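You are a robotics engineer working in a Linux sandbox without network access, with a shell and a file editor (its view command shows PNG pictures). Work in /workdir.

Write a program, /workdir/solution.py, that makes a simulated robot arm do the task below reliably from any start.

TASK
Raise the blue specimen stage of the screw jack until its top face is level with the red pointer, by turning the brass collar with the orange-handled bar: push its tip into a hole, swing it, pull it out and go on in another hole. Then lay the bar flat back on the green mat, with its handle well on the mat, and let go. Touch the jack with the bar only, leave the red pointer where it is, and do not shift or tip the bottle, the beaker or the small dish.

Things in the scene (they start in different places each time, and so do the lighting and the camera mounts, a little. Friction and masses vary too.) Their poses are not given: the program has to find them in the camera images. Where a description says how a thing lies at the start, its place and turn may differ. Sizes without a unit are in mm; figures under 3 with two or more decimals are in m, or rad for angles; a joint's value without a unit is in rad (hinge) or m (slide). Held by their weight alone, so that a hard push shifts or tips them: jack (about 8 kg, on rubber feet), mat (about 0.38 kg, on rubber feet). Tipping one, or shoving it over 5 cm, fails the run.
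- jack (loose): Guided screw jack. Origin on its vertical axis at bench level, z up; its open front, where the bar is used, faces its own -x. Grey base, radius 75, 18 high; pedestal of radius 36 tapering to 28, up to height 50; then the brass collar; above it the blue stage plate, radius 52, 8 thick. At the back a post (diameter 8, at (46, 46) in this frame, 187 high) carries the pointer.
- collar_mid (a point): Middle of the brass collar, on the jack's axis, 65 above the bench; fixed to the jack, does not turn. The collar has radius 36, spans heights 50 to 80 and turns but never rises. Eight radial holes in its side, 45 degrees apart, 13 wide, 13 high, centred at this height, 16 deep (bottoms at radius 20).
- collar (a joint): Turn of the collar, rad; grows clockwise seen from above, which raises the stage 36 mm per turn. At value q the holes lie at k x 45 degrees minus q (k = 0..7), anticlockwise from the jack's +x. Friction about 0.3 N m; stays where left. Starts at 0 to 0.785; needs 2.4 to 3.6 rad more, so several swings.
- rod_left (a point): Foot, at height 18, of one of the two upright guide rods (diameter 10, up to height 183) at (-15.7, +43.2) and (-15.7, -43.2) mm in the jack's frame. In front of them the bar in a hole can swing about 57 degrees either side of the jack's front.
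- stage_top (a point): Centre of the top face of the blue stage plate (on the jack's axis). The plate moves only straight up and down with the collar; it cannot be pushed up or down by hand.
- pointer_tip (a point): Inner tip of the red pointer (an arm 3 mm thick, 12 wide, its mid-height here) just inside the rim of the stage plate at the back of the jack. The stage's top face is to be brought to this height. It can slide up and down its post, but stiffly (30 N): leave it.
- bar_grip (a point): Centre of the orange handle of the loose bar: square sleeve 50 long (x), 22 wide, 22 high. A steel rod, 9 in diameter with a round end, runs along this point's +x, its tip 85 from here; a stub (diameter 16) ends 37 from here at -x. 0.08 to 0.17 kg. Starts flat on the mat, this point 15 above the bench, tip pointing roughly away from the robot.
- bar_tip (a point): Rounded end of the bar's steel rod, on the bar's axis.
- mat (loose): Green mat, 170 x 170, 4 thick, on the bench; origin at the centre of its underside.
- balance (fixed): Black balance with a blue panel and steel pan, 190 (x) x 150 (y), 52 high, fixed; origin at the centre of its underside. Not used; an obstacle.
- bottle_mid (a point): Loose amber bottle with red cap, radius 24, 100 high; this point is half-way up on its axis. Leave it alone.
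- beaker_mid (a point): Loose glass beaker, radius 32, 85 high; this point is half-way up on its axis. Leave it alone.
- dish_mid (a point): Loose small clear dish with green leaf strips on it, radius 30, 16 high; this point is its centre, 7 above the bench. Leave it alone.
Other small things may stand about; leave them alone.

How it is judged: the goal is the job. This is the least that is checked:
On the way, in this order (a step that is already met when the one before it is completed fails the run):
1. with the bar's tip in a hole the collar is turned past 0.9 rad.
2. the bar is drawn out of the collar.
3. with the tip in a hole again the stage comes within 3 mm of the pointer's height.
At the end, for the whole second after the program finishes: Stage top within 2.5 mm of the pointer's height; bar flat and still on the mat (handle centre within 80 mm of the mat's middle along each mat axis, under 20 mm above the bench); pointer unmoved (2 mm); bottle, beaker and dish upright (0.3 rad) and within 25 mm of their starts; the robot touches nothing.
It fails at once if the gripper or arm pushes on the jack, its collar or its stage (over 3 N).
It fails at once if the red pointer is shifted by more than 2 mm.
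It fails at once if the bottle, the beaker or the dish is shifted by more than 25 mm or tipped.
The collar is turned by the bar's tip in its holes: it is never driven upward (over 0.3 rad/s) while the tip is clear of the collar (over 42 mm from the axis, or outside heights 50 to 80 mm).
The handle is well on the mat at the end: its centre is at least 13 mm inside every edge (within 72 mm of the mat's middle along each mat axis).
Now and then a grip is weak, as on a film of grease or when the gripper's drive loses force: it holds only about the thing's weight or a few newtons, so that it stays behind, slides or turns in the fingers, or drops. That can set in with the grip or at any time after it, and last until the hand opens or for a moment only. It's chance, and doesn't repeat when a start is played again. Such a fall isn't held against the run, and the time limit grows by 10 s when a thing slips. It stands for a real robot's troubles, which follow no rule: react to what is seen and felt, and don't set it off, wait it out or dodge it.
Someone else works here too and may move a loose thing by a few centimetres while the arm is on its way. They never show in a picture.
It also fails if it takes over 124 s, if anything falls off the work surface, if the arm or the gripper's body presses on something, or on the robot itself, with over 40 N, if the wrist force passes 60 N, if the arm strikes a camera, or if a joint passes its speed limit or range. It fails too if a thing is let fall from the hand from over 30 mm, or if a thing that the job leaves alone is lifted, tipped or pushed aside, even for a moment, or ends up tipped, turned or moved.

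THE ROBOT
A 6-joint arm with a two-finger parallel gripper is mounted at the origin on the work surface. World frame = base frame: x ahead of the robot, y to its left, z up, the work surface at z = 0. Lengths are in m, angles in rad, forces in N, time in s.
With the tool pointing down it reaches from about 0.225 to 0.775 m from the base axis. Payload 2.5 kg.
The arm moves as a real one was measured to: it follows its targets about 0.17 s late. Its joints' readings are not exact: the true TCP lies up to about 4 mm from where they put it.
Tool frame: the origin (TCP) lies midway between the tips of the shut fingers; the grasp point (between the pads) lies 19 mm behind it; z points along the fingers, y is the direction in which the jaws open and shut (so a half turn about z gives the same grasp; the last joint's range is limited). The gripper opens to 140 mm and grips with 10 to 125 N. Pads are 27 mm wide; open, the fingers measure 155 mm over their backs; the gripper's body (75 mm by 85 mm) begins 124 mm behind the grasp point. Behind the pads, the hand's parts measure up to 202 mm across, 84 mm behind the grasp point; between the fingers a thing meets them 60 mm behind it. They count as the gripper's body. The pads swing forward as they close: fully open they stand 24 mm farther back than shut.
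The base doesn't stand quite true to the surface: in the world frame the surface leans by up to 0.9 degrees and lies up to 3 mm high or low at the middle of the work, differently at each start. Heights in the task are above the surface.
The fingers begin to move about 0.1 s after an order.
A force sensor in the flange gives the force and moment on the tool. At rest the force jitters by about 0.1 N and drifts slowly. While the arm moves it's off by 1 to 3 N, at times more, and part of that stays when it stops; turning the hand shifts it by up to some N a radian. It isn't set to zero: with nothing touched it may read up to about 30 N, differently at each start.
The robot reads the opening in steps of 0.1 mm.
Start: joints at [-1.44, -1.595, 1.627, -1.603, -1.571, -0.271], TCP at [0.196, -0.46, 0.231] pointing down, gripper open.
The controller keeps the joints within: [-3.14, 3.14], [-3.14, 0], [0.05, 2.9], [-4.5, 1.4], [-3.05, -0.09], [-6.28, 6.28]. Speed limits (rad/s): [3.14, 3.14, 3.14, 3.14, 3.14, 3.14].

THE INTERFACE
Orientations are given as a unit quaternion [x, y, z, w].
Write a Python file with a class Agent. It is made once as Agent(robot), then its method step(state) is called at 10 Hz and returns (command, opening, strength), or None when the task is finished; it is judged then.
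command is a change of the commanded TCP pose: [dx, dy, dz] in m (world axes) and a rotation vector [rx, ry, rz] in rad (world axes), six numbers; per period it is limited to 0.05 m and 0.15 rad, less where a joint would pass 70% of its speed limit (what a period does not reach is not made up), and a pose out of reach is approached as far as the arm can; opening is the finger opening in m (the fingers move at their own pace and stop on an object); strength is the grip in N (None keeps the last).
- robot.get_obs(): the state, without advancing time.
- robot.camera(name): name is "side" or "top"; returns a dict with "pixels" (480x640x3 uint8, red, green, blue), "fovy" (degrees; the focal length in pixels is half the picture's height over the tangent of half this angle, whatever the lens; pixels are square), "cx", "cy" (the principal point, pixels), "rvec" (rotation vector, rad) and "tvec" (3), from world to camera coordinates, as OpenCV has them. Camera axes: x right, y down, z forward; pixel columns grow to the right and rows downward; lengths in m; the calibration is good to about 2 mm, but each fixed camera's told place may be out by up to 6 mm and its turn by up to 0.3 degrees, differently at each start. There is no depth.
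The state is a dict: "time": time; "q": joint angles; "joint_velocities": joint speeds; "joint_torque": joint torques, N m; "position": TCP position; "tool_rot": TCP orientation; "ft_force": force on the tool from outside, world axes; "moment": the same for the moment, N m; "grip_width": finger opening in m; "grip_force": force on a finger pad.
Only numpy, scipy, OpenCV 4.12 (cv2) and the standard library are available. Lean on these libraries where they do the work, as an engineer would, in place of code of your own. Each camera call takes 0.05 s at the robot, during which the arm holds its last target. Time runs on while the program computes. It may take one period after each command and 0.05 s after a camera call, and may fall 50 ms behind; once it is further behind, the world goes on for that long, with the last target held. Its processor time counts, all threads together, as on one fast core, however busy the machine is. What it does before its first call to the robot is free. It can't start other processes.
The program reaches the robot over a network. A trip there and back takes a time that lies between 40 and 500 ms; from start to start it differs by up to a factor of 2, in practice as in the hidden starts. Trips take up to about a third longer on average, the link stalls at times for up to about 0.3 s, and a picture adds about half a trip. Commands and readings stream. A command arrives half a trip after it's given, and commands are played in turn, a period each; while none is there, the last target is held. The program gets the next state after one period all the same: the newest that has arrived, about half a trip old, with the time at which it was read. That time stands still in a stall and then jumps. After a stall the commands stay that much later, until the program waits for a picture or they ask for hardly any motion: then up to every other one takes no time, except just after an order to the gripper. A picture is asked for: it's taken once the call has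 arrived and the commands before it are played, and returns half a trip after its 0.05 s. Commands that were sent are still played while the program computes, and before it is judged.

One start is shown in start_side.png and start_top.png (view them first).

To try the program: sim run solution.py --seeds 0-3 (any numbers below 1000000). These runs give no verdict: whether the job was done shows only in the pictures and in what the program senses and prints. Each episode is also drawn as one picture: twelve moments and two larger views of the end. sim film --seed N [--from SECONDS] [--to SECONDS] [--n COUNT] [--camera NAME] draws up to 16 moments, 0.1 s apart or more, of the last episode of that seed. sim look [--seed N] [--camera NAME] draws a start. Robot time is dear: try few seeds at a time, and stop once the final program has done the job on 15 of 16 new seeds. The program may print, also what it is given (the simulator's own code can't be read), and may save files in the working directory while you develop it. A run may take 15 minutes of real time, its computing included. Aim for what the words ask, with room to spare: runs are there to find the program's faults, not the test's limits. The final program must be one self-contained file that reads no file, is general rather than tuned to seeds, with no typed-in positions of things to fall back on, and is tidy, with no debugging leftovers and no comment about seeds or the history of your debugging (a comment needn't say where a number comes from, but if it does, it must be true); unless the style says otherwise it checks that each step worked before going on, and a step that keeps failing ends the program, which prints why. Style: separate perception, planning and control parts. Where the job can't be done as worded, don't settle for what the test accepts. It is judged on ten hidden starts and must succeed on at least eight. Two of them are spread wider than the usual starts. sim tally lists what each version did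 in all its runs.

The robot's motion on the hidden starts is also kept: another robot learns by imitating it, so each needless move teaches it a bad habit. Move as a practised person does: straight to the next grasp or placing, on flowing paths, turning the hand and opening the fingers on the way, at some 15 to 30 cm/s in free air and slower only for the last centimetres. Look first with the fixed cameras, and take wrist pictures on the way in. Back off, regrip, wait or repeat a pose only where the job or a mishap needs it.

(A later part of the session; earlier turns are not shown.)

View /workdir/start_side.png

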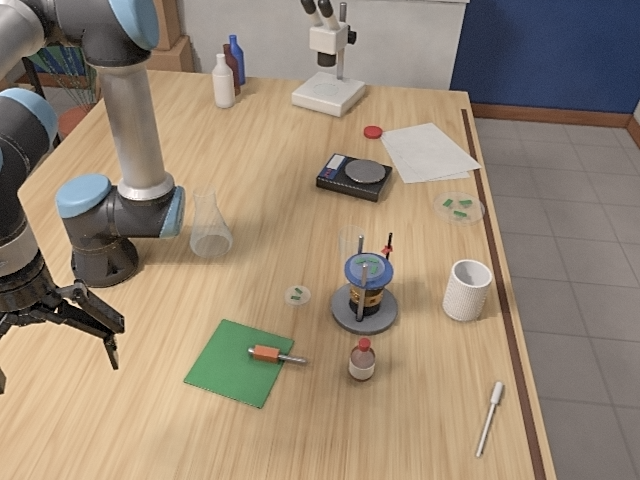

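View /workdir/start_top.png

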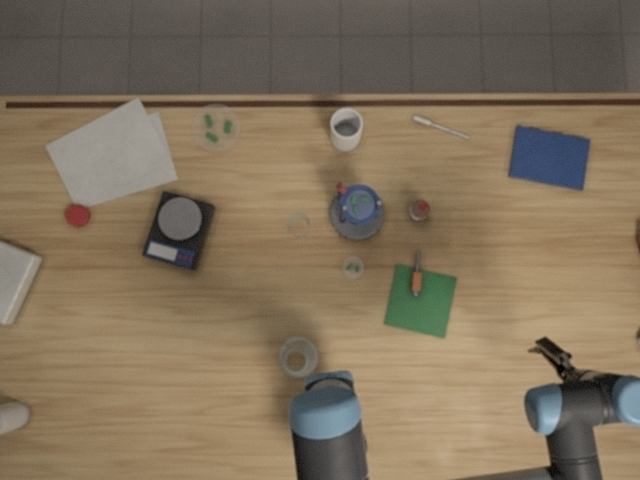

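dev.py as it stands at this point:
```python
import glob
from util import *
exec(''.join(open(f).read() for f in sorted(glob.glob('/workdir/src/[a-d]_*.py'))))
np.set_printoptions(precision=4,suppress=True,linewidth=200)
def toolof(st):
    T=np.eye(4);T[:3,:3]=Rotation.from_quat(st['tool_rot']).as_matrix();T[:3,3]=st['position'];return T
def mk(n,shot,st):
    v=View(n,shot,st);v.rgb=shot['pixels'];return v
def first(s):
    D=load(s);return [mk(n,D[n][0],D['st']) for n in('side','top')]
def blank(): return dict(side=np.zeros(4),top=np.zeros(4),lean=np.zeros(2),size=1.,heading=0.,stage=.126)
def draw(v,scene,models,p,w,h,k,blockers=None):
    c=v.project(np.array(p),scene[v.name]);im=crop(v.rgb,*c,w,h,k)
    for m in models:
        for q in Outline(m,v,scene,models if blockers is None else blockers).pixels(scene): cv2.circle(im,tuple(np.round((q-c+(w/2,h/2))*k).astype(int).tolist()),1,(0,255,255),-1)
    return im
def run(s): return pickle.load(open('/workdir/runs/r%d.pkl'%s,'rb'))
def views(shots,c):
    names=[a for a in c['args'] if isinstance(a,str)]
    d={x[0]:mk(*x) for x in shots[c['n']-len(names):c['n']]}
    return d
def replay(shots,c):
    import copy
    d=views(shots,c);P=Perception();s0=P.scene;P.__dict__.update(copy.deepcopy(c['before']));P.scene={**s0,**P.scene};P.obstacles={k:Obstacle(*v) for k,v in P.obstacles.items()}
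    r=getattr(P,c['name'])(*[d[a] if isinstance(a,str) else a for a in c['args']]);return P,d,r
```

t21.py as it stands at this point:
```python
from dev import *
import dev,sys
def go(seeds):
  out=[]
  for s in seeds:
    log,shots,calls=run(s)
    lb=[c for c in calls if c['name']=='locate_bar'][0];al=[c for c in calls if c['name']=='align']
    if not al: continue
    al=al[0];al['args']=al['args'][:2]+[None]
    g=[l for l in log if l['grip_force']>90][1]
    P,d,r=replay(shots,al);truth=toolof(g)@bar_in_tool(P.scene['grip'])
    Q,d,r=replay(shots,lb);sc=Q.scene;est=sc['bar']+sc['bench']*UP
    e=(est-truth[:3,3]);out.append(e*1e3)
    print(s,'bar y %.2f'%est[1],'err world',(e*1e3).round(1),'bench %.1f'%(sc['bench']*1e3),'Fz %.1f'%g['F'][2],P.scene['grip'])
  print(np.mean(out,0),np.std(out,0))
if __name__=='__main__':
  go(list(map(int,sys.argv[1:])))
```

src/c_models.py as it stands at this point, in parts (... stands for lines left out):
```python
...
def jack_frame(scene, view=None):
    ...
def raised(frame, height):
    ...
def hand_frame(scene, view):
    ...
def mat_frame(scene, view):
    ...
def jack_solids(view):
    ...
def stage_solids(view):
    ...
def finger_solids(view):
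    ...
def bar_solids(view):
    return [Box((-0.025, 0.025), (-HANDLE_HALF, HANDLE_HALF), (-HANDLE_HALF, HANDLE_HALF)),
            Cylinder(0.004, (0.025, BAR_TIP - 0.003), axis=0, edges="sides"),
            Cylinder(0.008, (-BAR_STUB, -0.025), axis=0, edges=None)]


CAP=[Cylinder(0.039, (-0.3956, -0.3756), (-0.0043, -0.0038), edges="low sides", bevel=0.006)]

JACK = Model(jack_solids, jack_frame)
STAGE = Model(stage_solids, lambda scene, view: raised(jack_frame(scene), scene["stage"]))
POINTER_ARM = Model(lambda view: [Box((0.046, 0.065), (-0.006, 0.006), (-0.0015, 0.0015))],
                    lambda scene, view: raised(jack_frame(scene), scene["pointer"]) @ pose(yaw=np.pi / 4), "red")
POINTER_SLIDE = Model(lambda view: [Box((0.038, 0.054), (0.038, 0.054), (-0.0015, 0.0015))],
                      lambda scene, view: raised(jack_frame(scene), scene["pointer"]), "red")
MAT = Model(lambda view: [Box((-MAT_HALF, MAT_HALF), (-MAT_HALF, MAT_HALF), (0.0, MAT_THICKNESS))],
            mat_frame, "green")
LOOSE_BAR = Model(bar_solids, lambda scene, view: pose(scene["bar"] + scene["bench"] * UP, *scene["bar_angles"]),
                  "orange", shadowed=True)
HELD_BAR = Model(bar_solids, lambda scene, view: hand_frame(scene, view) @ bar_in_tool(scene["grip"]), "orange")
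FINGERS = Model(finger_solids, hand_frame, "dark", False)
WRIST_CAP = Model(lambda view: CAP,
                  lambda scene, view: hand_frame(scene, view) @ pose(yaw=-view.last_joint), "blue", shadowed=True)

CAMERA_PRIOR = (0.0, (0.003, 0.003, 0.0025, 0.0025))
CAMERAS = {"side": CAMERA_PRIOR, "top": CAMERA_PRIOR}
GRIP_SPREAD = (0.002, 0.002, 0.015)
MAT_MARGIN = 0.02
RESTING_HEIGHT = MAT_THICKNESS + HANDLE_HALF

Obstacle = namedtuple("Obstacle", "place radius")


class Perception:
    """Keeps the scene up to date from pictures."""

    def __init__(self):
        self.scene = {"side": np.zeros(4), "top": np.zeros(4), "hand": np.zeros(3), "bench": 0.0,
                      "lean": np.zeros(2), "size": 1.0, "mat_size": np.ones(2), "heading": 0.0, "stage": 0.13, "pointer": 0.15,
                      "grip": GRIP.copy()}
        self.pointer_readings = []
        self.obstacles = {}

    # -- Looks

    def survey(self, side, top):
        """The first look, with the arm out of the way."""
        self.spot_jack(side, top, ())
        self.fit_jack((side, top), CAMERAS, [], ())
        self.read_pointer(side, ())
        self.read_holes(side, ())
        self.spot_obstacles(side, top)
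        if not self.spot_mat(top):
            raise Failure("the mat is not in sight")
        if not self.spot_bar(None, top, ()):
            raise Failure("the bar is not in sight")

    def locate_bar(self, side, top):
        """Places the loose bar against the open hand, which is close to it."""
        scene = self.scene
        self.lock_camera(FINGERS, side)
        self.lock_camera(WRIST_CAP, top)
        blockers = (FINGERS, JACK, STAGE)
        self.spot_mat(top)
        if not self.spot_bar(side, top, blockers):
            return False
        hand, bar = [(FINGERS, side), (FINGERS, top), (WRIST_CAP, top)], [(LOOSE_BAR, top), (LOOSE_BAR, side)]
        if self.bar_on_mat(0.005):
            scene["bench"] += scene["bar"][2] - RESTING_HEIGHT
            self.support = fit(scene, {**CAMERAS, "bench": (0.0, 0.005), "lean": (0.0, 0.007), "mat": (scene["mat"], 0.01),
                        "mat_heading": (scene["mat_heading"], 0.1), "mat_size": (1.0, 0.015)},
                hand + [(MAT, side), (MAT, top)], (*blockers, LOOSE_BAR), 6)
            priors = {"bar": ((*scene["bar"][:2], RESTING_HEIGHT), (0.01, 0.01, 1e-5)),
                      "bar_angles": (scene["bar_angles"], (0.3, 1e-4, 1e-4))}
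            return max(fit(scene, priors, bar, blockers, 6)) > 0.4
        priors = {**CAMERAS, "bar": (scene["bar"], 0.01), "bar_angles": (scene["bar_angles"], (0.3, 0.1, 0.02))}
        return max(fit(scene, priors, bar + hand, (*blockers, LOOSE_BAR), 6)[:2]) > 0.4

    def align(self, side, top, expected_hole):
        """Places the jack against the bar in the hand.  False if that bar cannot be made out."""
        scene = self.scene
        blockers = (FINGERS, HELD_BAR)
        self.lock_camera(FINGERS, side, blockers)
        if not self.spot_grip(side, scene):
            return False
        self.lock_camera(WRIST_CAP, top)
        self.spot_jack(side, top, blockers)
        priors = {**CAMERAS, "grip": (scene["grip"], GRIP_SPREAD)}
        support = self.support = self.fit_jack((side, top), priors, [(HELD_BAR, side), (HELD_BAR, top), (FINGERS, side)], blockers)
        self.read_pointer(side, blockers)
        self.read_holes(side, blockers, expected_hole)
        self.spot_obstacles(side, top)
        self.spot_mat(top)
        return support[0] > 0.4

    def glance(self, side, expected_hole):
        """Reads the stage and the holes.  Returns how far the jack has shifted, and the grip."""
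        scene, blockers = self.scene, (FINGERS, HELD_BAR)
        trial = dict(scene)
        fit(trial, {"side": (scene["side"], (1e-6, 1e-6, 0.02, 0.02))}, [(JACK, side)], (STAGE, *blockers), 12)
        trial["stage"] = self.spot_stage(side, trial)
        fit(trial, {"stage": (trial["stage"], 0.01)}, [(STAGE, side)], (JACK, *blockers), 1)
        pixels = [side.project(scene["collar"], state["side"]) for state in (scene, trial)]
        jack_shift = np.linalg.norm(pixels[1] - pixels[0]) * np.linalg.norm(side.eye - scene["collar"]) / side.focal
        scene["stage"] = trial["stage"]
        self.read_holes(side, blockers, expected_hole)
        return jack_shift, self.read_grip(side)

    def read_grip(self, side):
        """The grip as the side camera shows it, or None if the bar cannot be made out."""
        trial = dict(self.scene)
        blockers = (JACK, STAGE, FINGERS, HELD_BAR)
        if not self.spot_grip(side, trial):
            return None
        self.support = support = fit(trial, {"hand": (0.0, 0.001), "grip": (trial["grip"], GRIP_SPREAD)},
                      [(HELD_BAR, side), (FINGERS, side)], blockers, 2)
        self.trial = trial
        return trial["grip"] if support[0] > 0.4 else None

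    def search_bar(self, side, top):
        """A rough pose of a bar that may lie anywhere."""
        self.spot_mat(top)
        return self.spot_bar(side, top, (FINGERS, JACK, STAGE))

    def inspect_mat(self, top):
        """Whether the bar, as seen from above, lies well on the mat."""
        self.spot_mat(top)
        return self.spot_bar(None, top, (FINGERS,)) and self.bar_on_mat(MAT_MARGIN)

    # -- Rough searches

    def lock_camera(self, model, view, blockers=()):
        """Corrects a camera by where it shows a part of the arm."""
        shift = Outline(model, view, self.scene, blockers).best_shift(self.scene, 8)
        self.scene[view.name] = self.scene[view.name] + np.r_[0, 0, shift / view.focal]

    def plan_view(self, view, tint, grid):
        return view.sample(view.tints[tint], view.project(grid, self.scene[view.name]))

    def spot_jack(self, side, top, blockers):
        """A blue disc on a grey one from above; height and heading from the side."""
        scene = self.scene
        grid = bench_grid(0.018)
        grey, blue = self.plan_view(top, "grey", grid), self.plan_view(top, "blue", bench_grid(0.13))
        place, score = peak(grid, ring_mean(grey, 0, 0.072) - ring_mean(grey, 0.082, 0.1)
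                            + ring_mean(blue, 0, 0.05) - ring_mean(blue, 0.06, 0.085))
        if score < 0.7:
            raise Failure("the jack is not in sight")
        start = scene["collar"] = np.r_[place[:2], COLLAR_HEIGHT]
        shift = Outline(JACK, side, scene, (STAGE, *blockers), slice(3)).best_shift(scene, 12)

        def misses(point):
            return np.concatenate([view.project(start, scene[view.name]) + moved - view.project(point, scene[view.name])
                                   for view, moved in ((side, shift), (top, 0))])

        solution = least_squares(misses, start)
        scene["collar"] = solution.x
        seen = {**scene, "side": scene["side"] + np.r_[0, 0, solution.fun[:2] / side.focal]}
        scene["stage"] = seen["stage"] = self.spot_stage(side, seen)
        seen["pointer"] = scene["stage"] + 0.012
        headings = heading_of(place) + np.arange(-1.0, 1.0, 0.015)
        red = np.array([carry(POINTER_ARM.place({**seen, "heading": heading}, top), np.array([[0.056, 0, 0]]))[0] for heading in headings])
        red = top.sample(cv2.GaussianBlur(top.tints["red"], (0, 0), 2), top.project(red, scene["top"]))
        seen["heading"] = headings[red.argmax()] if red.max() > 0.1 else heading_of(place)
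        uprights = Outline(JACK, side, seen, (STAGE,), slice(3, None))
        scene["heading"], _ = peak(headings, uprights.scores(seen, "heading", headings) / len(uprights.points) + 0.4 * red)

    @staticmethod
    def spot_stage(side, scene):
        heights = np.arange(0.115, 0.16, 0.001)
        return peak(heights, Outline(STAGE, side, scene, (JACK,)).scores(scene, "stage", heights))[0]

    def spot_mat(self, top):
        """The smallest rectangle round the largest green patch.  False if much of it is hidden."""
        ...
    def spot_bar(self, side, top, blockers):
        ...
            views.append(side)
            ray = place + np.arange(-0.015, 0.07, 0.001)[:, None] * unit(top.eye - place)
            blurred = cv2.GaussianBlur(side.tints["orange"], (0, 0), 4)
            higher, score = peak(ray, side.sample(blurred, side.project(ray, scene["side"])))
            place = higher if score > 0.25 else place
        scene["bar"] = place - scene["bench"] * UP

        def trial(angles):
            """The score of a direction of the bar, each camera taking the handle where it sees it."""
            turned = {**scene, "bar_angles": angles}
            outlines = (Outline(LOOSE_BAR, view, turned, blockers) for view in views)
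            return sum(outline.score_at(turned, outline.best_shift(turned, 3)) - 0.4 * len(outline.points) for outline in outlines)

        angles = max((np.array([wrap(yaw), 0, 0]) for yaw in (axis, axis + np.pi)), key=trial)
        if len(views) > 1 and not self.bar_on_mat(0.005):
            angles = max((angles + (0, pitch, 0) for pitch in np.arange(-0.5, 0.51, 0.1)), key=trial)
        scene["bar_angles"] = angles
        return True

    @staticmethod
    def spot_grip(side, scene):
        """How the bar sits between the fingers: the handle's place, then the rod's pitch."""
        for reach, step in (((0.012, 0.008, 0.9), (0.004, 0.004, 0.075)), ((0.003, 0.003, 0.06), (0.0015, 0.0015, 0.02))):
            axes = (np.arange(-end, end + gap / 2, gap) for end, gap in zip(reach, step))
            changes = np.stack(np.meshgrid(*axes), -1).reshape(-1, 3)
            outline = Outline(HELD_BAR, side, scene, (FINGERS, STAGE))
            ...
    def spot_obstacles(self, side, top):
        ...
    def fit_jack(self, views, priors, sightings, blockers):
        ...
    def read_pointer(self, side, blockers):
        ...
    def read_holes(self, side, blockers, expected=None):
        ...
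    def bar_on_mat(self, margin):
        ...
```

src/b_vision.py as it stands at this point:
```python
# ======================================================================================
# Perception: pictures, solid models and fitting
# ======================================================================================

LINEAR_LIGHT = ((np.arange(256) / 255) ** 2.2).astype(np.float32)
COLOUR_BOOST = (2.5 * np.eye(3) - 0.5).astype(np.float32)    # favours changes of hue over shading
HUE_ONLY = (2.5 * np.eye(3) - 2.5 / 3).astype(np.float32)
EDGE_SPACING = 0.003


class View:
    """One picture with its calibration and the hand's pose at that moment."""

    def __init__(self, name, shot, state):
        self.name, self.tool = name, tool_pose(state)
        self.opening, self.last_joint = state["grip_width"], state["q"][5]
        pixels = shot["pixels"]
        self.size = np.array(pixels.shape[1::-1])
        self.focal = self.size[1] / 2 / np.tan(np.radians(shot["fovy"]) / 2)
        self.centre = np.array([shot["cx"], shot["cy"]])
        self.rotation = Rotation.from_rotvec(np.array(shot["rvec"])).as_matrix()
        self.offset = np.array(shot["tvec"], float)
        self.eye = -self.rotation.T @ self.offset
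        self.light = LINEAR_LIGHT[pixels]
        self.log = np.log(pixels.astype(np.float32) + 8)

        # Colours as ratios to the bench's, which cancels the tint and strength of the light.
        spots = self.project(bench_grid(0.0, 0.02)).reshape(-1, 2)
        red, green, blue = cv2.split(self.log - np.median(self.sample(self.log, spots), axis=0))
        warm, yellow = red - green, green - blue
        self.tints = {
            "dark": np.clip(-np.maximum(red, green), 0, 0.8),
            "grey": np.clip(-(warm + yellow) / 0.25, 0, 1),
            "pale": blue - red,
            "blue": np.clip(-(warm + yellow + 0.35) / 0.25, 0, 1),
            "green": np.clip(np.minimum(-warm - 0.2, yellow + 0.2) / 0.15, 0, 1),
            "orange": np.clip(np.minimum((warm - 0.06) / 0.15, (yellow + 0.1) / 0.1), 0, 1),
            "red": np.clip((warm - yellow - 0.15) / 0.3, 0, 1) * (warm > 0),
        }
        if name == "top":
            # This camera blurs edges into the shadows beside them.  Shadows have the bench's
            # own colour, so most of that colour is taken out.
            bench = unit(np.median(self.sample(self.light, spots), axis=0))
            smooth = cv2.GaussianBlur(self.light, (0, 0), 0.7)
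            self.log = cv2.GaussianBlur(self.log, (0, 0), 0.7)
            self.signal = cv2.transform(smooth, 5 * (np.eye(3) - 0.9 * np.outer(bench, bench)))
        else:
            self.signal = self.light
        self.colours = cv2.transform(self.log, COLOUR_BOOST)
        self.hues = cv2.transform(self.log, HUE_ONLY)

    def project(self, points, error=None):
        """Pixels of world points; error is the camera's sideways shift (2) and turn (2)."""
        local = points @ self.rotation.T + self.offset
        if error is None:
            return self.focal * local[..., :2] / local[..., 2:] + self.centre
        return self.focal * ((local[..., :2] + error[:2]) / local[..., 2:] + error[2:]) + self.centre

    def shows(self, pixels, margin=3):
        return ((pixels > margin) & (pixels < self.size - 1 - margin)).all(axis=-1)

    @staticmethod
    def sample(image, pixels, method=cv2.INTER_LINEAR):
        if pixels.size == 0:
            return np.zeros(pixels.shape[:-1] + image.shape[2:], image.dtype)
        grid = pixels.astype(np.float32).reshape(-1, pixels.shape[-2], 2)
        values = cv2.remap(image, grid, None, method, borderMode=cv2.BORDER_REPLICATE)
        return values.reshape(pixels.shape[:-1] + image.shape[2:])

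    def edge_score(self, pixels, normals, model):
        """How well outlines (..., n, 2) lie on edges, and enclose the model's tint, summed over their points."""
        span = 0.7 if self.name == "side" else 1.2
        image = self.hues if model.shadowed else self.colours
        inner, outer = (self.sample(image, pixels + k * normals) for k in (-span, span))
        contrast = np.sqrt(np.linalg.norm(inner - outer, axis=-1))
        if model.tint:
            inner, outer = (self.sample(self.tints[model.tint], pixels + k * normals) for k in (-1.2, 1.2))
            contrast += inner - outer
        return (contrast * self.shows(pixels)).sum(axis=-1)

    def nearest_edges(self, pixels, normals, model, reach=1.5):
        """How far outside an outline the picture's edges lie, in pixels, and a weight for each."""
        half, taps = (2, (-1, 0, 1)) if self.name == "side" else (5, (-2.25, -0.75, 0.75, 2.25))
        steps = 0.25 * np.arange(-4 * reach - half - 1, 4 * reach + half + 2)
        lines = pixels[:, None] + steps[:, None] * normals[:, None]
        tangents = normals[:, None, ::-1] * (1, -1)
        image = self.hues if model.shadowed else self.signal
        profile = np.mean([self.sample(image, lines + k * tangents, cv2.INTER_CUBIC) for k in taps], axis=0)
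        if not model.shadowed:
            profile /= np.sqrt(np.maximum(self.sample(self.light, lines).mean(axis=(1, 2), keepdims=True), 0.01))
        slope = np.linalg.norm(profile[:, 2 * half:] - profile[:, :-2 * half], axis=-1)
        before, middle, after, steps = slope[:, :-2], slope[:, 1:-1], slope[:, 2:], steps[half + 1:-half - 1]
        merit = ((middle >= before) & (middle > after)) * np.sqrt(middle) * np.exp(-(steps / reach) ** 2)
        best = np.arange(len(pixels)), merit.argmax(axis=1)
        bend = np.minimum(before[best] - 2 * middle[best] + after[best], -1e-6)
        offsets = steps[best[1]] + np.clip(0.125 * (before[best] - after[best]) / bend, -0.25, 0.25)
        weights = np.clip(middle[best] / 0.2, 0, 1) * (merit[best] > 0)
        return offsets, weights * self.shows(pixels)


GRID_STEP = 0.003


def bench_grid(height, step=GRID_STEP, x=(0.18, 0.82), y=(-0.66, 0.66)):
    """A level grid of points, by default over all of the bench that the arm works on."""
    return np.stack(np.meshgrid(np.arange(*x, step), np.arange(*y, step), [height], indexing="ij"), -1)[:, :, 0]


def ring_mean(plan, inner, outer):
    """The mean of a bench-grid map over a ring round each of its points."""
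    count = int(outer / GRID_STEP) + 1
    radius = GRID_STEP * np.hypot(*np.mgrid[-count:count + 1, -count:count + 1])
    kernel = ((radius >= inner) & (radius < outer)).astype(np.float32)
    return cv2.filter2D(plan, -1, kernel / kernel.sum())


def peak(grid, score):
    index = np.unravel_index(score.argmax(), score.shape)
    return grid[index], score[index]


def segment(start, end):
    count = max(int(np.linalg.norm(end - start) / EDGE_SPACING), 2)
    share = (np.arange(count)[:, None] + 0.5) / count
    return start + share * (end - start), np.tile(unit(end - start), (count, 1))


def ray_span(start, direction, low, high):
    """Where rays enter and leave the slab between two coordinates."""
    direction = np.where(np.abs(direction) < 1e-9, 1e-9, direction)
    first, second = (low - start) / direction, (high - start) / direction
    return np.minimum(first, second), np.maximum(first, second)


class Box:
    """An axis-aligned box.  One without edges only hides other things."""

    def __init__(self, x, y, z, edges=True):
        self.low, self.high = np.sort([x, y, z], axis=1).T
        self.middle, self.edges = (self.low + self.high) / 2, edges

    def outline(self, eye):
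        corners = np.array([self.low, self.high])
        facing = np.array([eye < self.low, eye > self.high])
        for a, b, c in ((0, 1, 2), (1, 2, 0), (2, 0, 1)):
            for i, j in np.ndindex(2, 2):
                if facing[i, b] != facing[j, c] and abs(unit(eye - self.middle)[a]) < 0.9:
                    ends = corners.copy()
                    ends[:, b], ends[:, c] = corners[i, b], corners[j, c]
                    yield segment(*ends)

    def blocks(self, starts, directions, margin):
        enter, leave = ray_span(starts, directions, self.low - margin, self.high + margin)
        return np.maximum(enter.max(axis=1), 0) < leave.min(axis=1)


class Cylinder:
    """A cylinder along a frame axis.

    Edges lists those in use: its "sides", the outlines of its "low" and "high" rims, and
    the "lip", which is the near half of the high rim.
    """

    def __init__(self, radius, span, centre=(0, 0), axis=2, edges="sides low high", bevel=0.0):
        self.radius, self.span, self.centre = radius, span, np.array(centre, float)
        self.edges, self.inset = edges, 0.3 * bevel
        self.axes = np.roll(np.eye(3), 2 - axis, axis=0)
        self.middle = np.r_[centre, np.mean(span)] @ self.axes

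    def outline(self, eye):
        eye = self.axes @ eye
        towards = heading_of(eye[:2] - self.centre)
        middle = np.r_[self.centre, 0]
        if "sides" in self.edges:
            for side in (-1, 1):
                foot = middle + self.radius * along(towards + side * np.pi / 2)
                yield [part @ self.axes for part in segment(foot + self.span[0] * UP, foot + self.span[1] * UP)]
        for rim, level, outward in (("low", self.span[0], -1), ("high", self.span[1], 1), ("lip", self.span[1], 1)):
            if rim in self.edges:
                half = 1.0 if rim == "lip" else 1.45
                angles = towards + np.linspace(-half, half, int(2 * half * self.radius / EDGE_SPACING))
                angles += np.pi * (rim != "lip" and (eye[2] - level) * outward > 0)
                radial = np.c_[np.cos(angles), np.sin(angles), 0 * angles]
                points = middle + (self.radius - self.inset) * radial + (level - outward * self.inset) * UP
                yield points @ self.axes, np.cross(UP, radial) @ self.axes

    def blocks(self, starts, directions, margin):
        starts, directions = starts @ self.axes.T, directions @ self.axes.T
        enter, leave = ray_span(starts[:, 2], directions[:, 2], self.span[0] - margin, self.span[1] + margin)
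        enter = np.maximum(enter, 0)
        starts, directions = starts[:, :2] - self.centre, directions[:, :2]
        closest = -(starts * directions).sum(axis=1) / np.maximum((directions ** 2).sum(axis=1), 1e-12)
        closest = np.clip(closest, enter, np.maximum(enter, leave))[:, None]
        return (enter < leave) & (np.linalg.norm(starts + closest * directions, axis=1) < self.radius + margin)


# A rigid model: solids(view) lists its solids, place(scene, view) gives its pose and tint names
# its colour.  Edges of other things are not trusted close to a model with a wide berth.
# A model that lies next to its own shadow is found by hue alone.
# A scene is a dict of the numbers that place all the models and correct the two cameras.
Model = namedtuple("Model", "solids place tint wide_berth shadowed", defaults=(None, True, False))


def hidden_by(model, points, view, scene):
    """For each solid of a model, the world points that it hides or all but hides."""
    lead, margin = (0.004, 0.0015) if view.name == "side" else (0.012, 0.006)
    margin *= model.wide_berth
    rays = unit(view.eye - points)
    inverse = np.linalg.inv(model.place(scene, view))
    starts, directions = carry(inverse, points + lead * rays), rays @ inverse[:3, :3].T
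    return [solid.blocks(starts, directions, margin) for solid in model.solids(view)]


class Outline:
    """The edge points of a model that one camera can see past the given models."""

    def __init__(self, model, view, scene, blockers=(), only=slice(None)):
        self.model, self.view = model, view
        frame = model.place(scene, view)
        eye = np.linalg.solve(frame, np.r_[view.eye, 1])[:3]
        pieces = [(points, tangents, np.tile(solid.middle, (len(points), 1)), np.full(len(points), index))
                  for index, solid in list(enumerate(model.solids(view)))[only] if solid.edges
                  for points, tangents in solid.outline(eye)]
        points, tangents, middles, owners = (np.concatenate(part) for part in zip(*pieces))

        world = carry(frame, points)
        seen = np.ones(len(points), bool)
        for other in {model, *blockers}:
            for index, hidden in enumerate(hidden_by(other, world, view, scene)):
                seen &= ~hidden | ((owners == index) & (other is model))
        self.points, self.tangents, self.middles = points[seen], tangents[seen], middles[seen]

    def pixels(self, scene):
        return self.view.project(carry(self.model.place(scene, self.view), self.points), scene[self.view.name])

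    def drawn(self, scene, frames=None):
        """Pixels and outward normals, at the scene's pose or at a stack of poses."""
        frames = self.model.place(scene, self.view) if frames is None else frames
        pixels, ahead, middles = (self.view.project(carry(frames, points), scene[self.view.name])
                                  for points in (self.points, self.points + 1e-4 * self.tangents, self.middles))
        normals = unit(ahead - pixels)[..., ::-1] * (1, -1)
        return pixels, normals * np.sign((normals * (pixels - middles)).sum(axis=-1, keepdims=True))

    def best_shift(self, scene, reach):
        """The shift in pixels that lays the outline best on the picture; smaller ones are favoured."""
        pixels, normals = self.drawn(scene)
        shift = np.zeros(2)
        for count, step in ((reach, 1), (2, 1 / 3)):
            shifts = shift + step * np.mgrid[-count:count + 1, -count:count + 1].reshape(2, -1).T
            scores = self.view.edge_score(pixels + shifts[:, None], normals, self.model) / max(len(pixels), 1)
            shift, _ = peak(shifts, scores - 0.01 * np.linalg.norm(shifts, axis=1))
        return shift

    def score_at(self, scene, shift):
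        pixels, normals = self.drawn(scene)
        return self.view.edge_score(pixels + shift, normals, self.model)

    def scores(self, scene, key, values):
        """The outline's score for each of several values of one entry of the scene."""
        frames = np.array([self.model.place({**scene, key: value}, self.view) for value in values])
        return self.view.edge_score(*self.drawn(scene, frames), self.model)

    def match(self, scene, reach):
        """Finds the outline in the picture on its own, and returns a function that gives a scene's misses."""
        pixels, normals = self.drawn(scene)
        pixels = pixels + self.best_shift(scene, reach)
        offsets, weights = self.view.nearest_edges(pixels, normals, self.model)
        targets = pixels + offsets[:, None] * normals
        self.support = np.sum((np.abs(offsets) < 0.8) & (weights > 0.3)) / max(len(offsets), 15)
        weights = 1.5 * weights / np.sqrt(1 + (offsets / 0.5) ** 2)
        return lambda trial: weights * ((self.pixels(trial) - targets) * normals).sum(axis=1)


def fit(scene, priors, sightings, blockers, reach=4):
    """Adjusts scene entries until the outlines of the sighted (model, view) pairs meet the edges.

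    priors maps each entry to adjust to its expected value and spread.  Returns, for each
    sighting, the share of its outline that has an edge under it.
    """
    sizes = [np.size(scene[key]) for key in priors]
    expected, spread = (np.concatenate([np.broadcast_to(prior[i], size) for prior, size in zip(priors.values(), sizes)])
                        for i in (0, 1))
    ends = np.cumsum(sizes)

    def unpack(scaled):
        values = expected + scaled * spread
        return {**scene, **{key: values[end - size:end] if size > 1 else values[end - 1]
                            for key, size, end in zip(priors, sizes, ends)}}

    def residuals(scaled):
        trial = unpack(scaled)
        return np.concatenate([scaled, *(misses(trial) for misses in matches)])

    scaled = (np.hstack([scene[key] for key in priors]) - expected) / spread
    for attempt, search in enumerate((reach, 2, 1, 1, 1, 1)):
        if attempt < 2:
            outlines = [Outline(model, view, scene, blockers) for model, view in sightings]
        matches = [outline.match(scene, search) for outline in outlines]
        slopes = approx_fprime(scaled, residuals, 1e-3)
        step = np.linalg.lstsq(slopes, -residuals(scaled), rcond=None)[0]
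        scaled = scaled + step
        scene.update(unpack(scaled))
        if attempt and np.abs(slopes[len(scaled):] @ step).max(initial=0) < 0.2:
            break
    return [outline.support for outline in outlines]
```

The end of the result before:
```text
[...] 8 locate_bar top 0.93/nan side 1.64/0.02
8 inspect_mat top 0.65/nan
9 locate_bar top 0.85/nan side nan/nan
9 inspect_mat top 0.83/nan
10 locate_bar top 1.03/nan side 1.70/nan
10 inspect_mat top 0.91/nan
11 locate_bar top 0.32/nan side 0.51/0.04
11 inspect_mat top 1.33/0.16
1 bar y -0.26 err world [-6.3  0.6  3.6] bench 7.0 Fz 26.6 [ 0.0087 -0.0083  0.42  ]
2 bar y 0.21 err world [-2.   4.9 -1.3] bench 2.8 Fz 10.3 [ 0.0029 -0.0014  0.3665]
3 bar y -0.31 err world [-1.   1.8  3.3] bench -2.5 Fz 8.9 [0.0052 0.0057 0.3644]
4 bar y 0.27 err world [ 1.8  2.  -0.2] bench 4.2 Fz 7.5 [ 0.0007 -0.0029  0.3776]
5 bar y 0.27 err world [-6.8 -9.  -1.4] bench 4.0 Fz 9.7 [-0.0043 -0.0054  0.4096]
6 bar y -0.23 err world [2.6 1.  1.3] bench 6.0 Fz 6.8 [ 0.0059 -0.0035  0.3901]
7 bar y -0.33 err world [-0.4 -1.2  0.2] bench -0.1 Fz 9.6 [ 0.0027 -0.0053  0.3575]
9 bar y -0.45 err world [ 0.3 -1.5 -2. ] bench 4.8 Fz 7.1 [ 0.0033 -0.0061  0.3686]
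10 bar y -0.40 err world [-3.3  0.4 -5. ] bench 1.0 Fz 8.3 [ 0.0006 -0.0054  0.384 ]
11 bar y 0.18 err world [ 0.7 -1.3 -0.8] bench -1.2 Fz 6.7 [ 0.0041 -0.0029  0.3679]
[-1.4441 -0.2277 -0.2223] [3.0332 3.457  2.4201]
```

```bash
cd /workdir && python3 - <<'E'
def sub(f,a,b):
    t=open(f).read(); assert t.count(a)==1,(f,a,t.count(a)); open(f,'w').write(t.replace(a,b))
C='src/c_models.py'
t=open(C).read()
a=t.index('        def trial(angles):');b=t.index('    @staticmethod\n    def spot_grip')
t=t[:a]+'''        def rod_seen(angles):
            return max(self.rod_contrast(view, {**scene, "bar_angles": angles}, blockers) for view in views)

        def outline_seen(angles):
            turned = {**scene, "bar_angles": angles}
            outline = Outline(LOOSE_BAR, side, turned, blockers)
            return outline.score_at(turned, outline.best_shift(turned, 3)) - 0.4 * len(outline.points)

        angles = max((np.array([wrap(yaw), 0, 0]) for yaw in (axis, axis + np.pi)), key=rod_seen)
        if len(views) > 1 and not self.bar_on_mat(0.005):
            angles = max((angles + (0, pitch, 0) for pitch in np.arange(-0.5, 0.51, 0.1)), key=outline_seen)
        scene["bar_angles"] = angles
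        return True

    @staticmethod
    def rod_contrast(view, scene, blockers):
        """How much the line of the loose bar's rod stands out from both its flanks.  Middling if it is hidden."""
        points = carry(LOOSE_BAR.place(scene, view), np.arange(0.042, 0.08, 0.003)[:, None] * (1, 0, 0))
        pixels = view.project(points, scene[view.name])
        seen = view.shows(pixels, 6) & ~np.any([part for model in blockers for part in hidden_by(model, points, view, scene)], axis=0)
        if seen.sum() < 4:
            return 0.2
        normal = unit(pixels[-1] - pixels[0])[::-1] * (1, -1)
        flank = 1.5 + 0.0045 * view.focal / np.linalg.norm(view.eye - points[0])
        lines = pixels[seen] + np.arange(-3, 3.1, 0.75)[:, None, None] * normal
        left, rod, right = (view.sample(view.colours, lines + k * flank * normal) for k in (-1, 0, 1))
        steps = [np.linalg.norm(np.median(step, axis=1), axis=1) for step in (rod - left, rod - right, left - right)]
        return (steps[0] + steps[1] - steps[2]).max()

'''+t[b:]
t=t.replace("self.spot_bar(None, top, ())","self.spot_bar(None, top, (JACK,))")
open(C,'w').write(t)
E
cat > t24.py <<'E'
from dev import *
import sys
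a=[]
for s in map(int,sys.argv[1:]):
    log,shots,calls=run(s)
    c=[c for c in calls if c['name']=='locate_bar'][0]
    P,d,r=replay(shots,c);sc=P.scene;p=LOOSE_BAR.place(sc,None)@(.02,0,0,1)
    for n,v in d.items(): a.append(draw(v,sc,(LOOSE_BAR,FINGERS),p[:3],*((60,50,8) if n=='top' else (96,80,5))))
save('z.png',grid(a,4))
E
python3 t24.py 1 2 4 5 8 9 10 11
```

View /workdir/z.png

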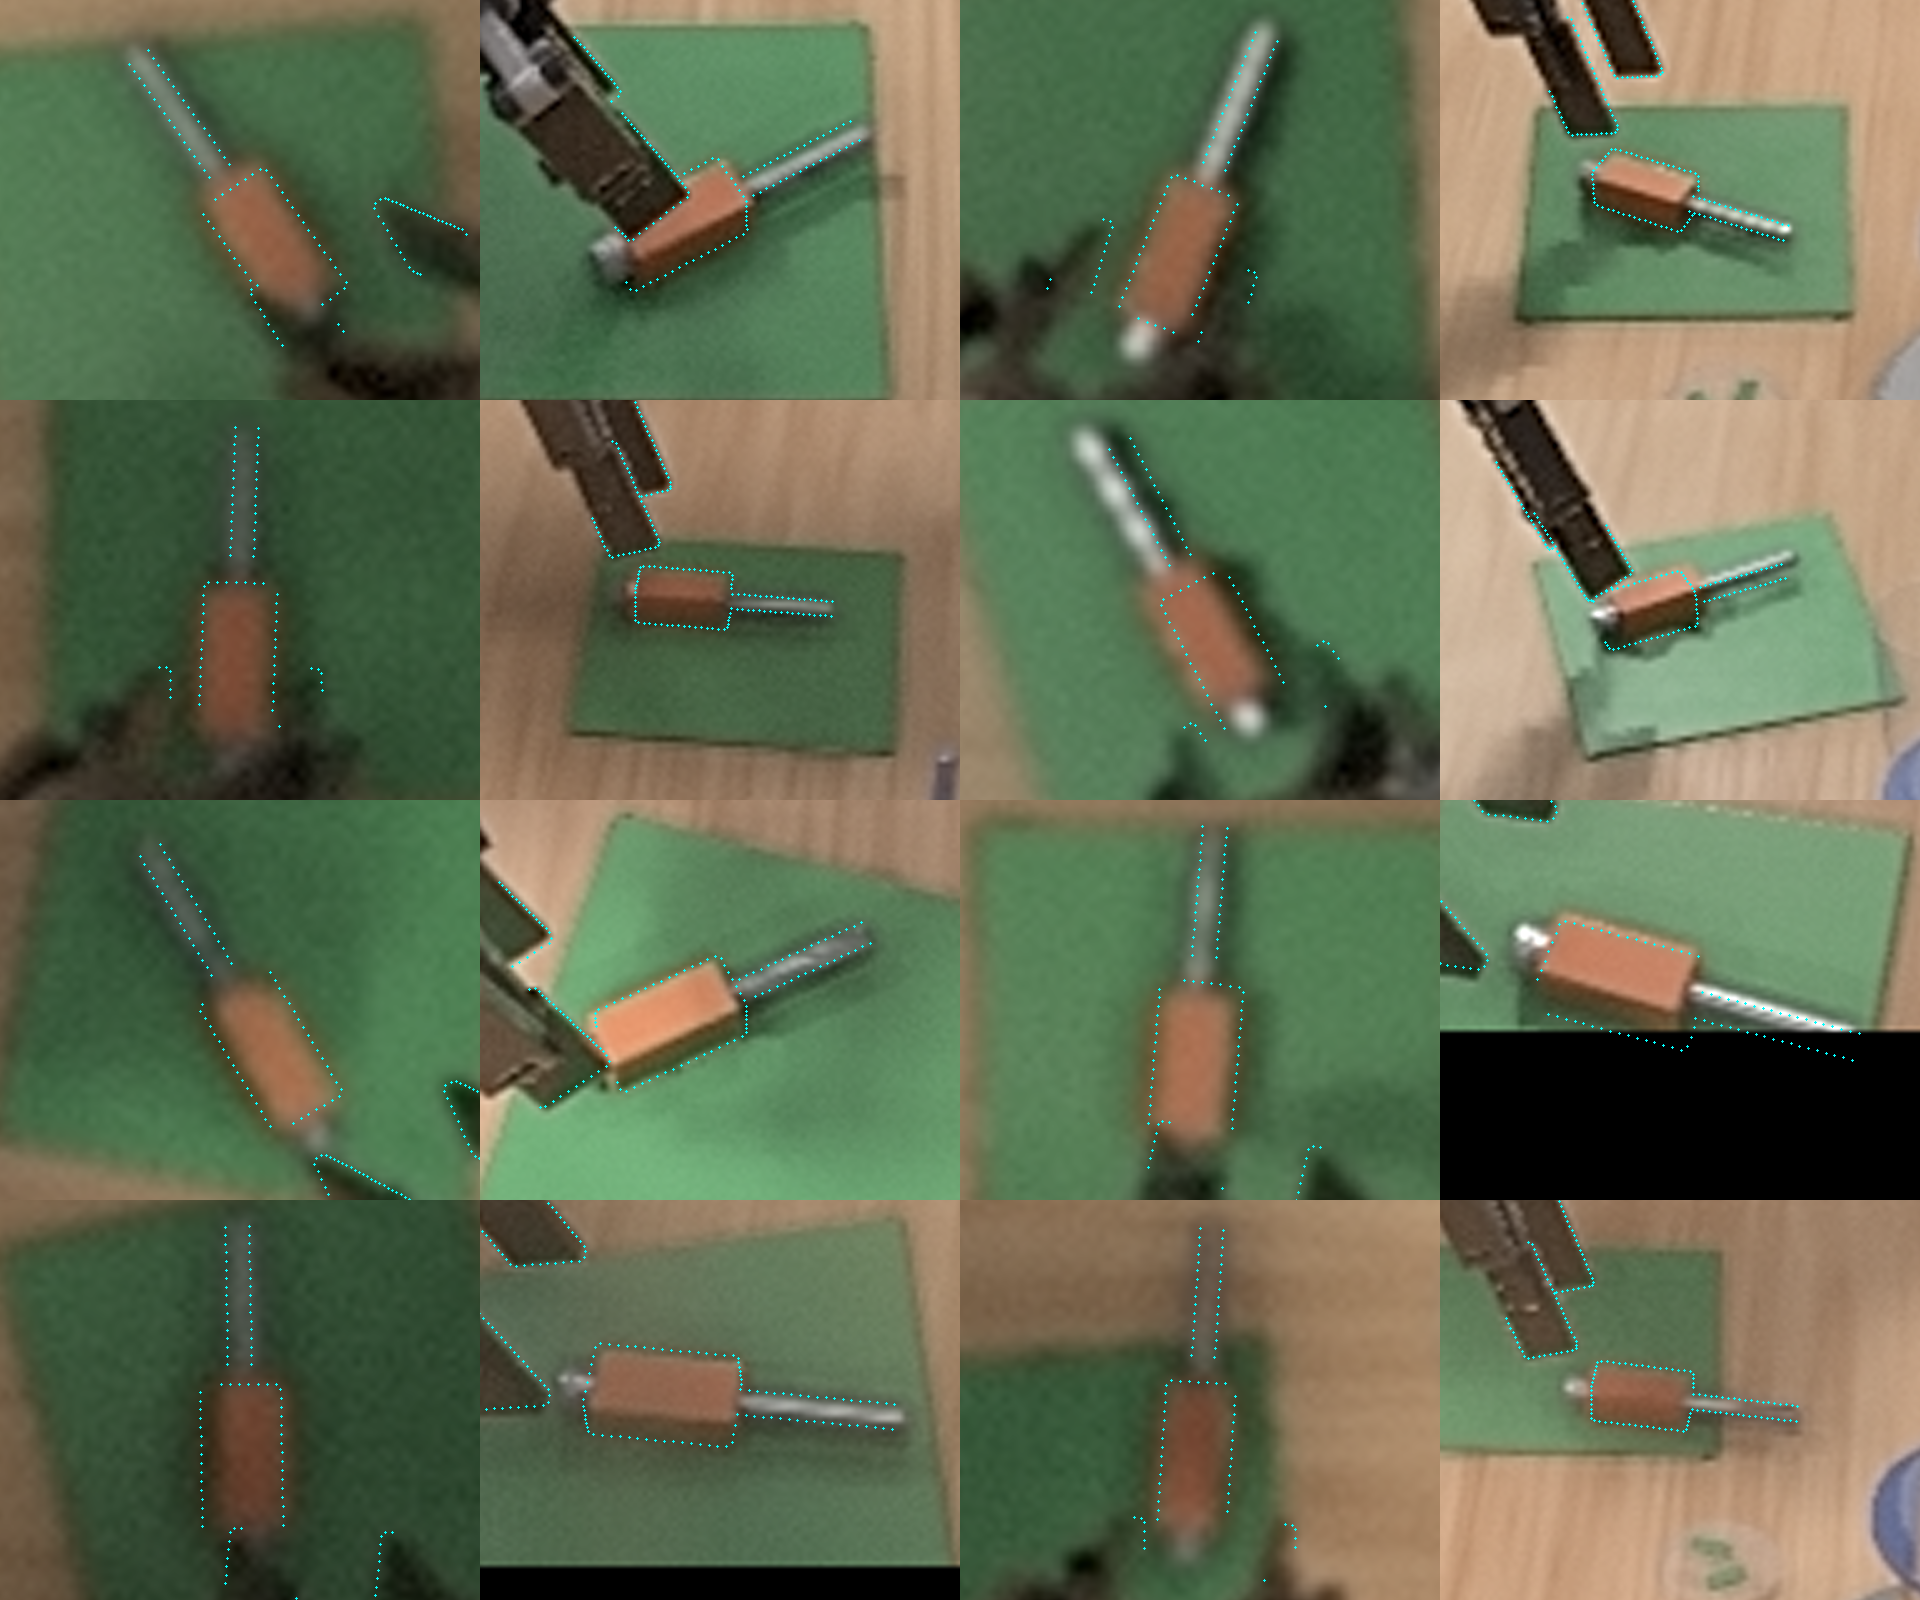

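```bash
cd /workdir && sed -i 's/            contrast += inner - outer/            contrast += (4 if model.shadowed else 1) * (inner - outer)/' src/b_vision.py && python3 t21.py 1 2 3 4 5 6 7 9 10 11; python3 t24.py 1 2 4 5 8 9 10 11
```

View /workdir/z.png

```text
1 bar y -0.26 err world [-8.3  3.4  3.8] bench 7.3 Fz 26.6 [ 0.0087 -0.0083  0.42  ]
2 bar y 0.21 err world [-4.   3.3  0. ] bench 3.5 Fz 10.3 [ 0.0027 -0.0007  0.3672]
3 bar y -0.31 err world [1.7 6.3 3.3] bench -2.5 Fz 8.9 [0.0052 0.0057 0.3644]
4 bar y 0.27 err world [ 2.3 -2.4 -0.4] bench 4.0 Fz 7.5 [ 0.0007 -0.0029  0.3776]
5 bar y 0.27 err world [-5.5 -8.5 -1.9] bench 3.5 Fz 9.7 [-0.0043 -0.0054  0.4096]
6 bar y -0.22 err world [1.4 8.9 1.3] bench 5.9 Fz 6.8 [ 0.006  -0.0034  0.3901]
7 bar y -0.32 err world [-2.9  6.1  0.4] bench -0.0 Fz 9.6 [ 0.0027 -0.0052  0.358 ]
9 bar y -0.45 err world [ 1.4 -3.  -1.8] bench 4.8 Fz 7.1 [ 0.0038 -0.0059  0.3687]
10 bar y -0.41 err world [-4.9 -0.7 -5.3] bench 0.7 Fz 8.3 [ 0.0006 -0.0054  0.384 ]
11 bar y 0.19 err world [ 0.4  5.  -2. ] bench -2.3 Fz 6.7 [ 0.0041 -0.0031  0.3679]
[-1.8237  1.8544 -0.2568] [3.5345 5.0678 2.5619]
```

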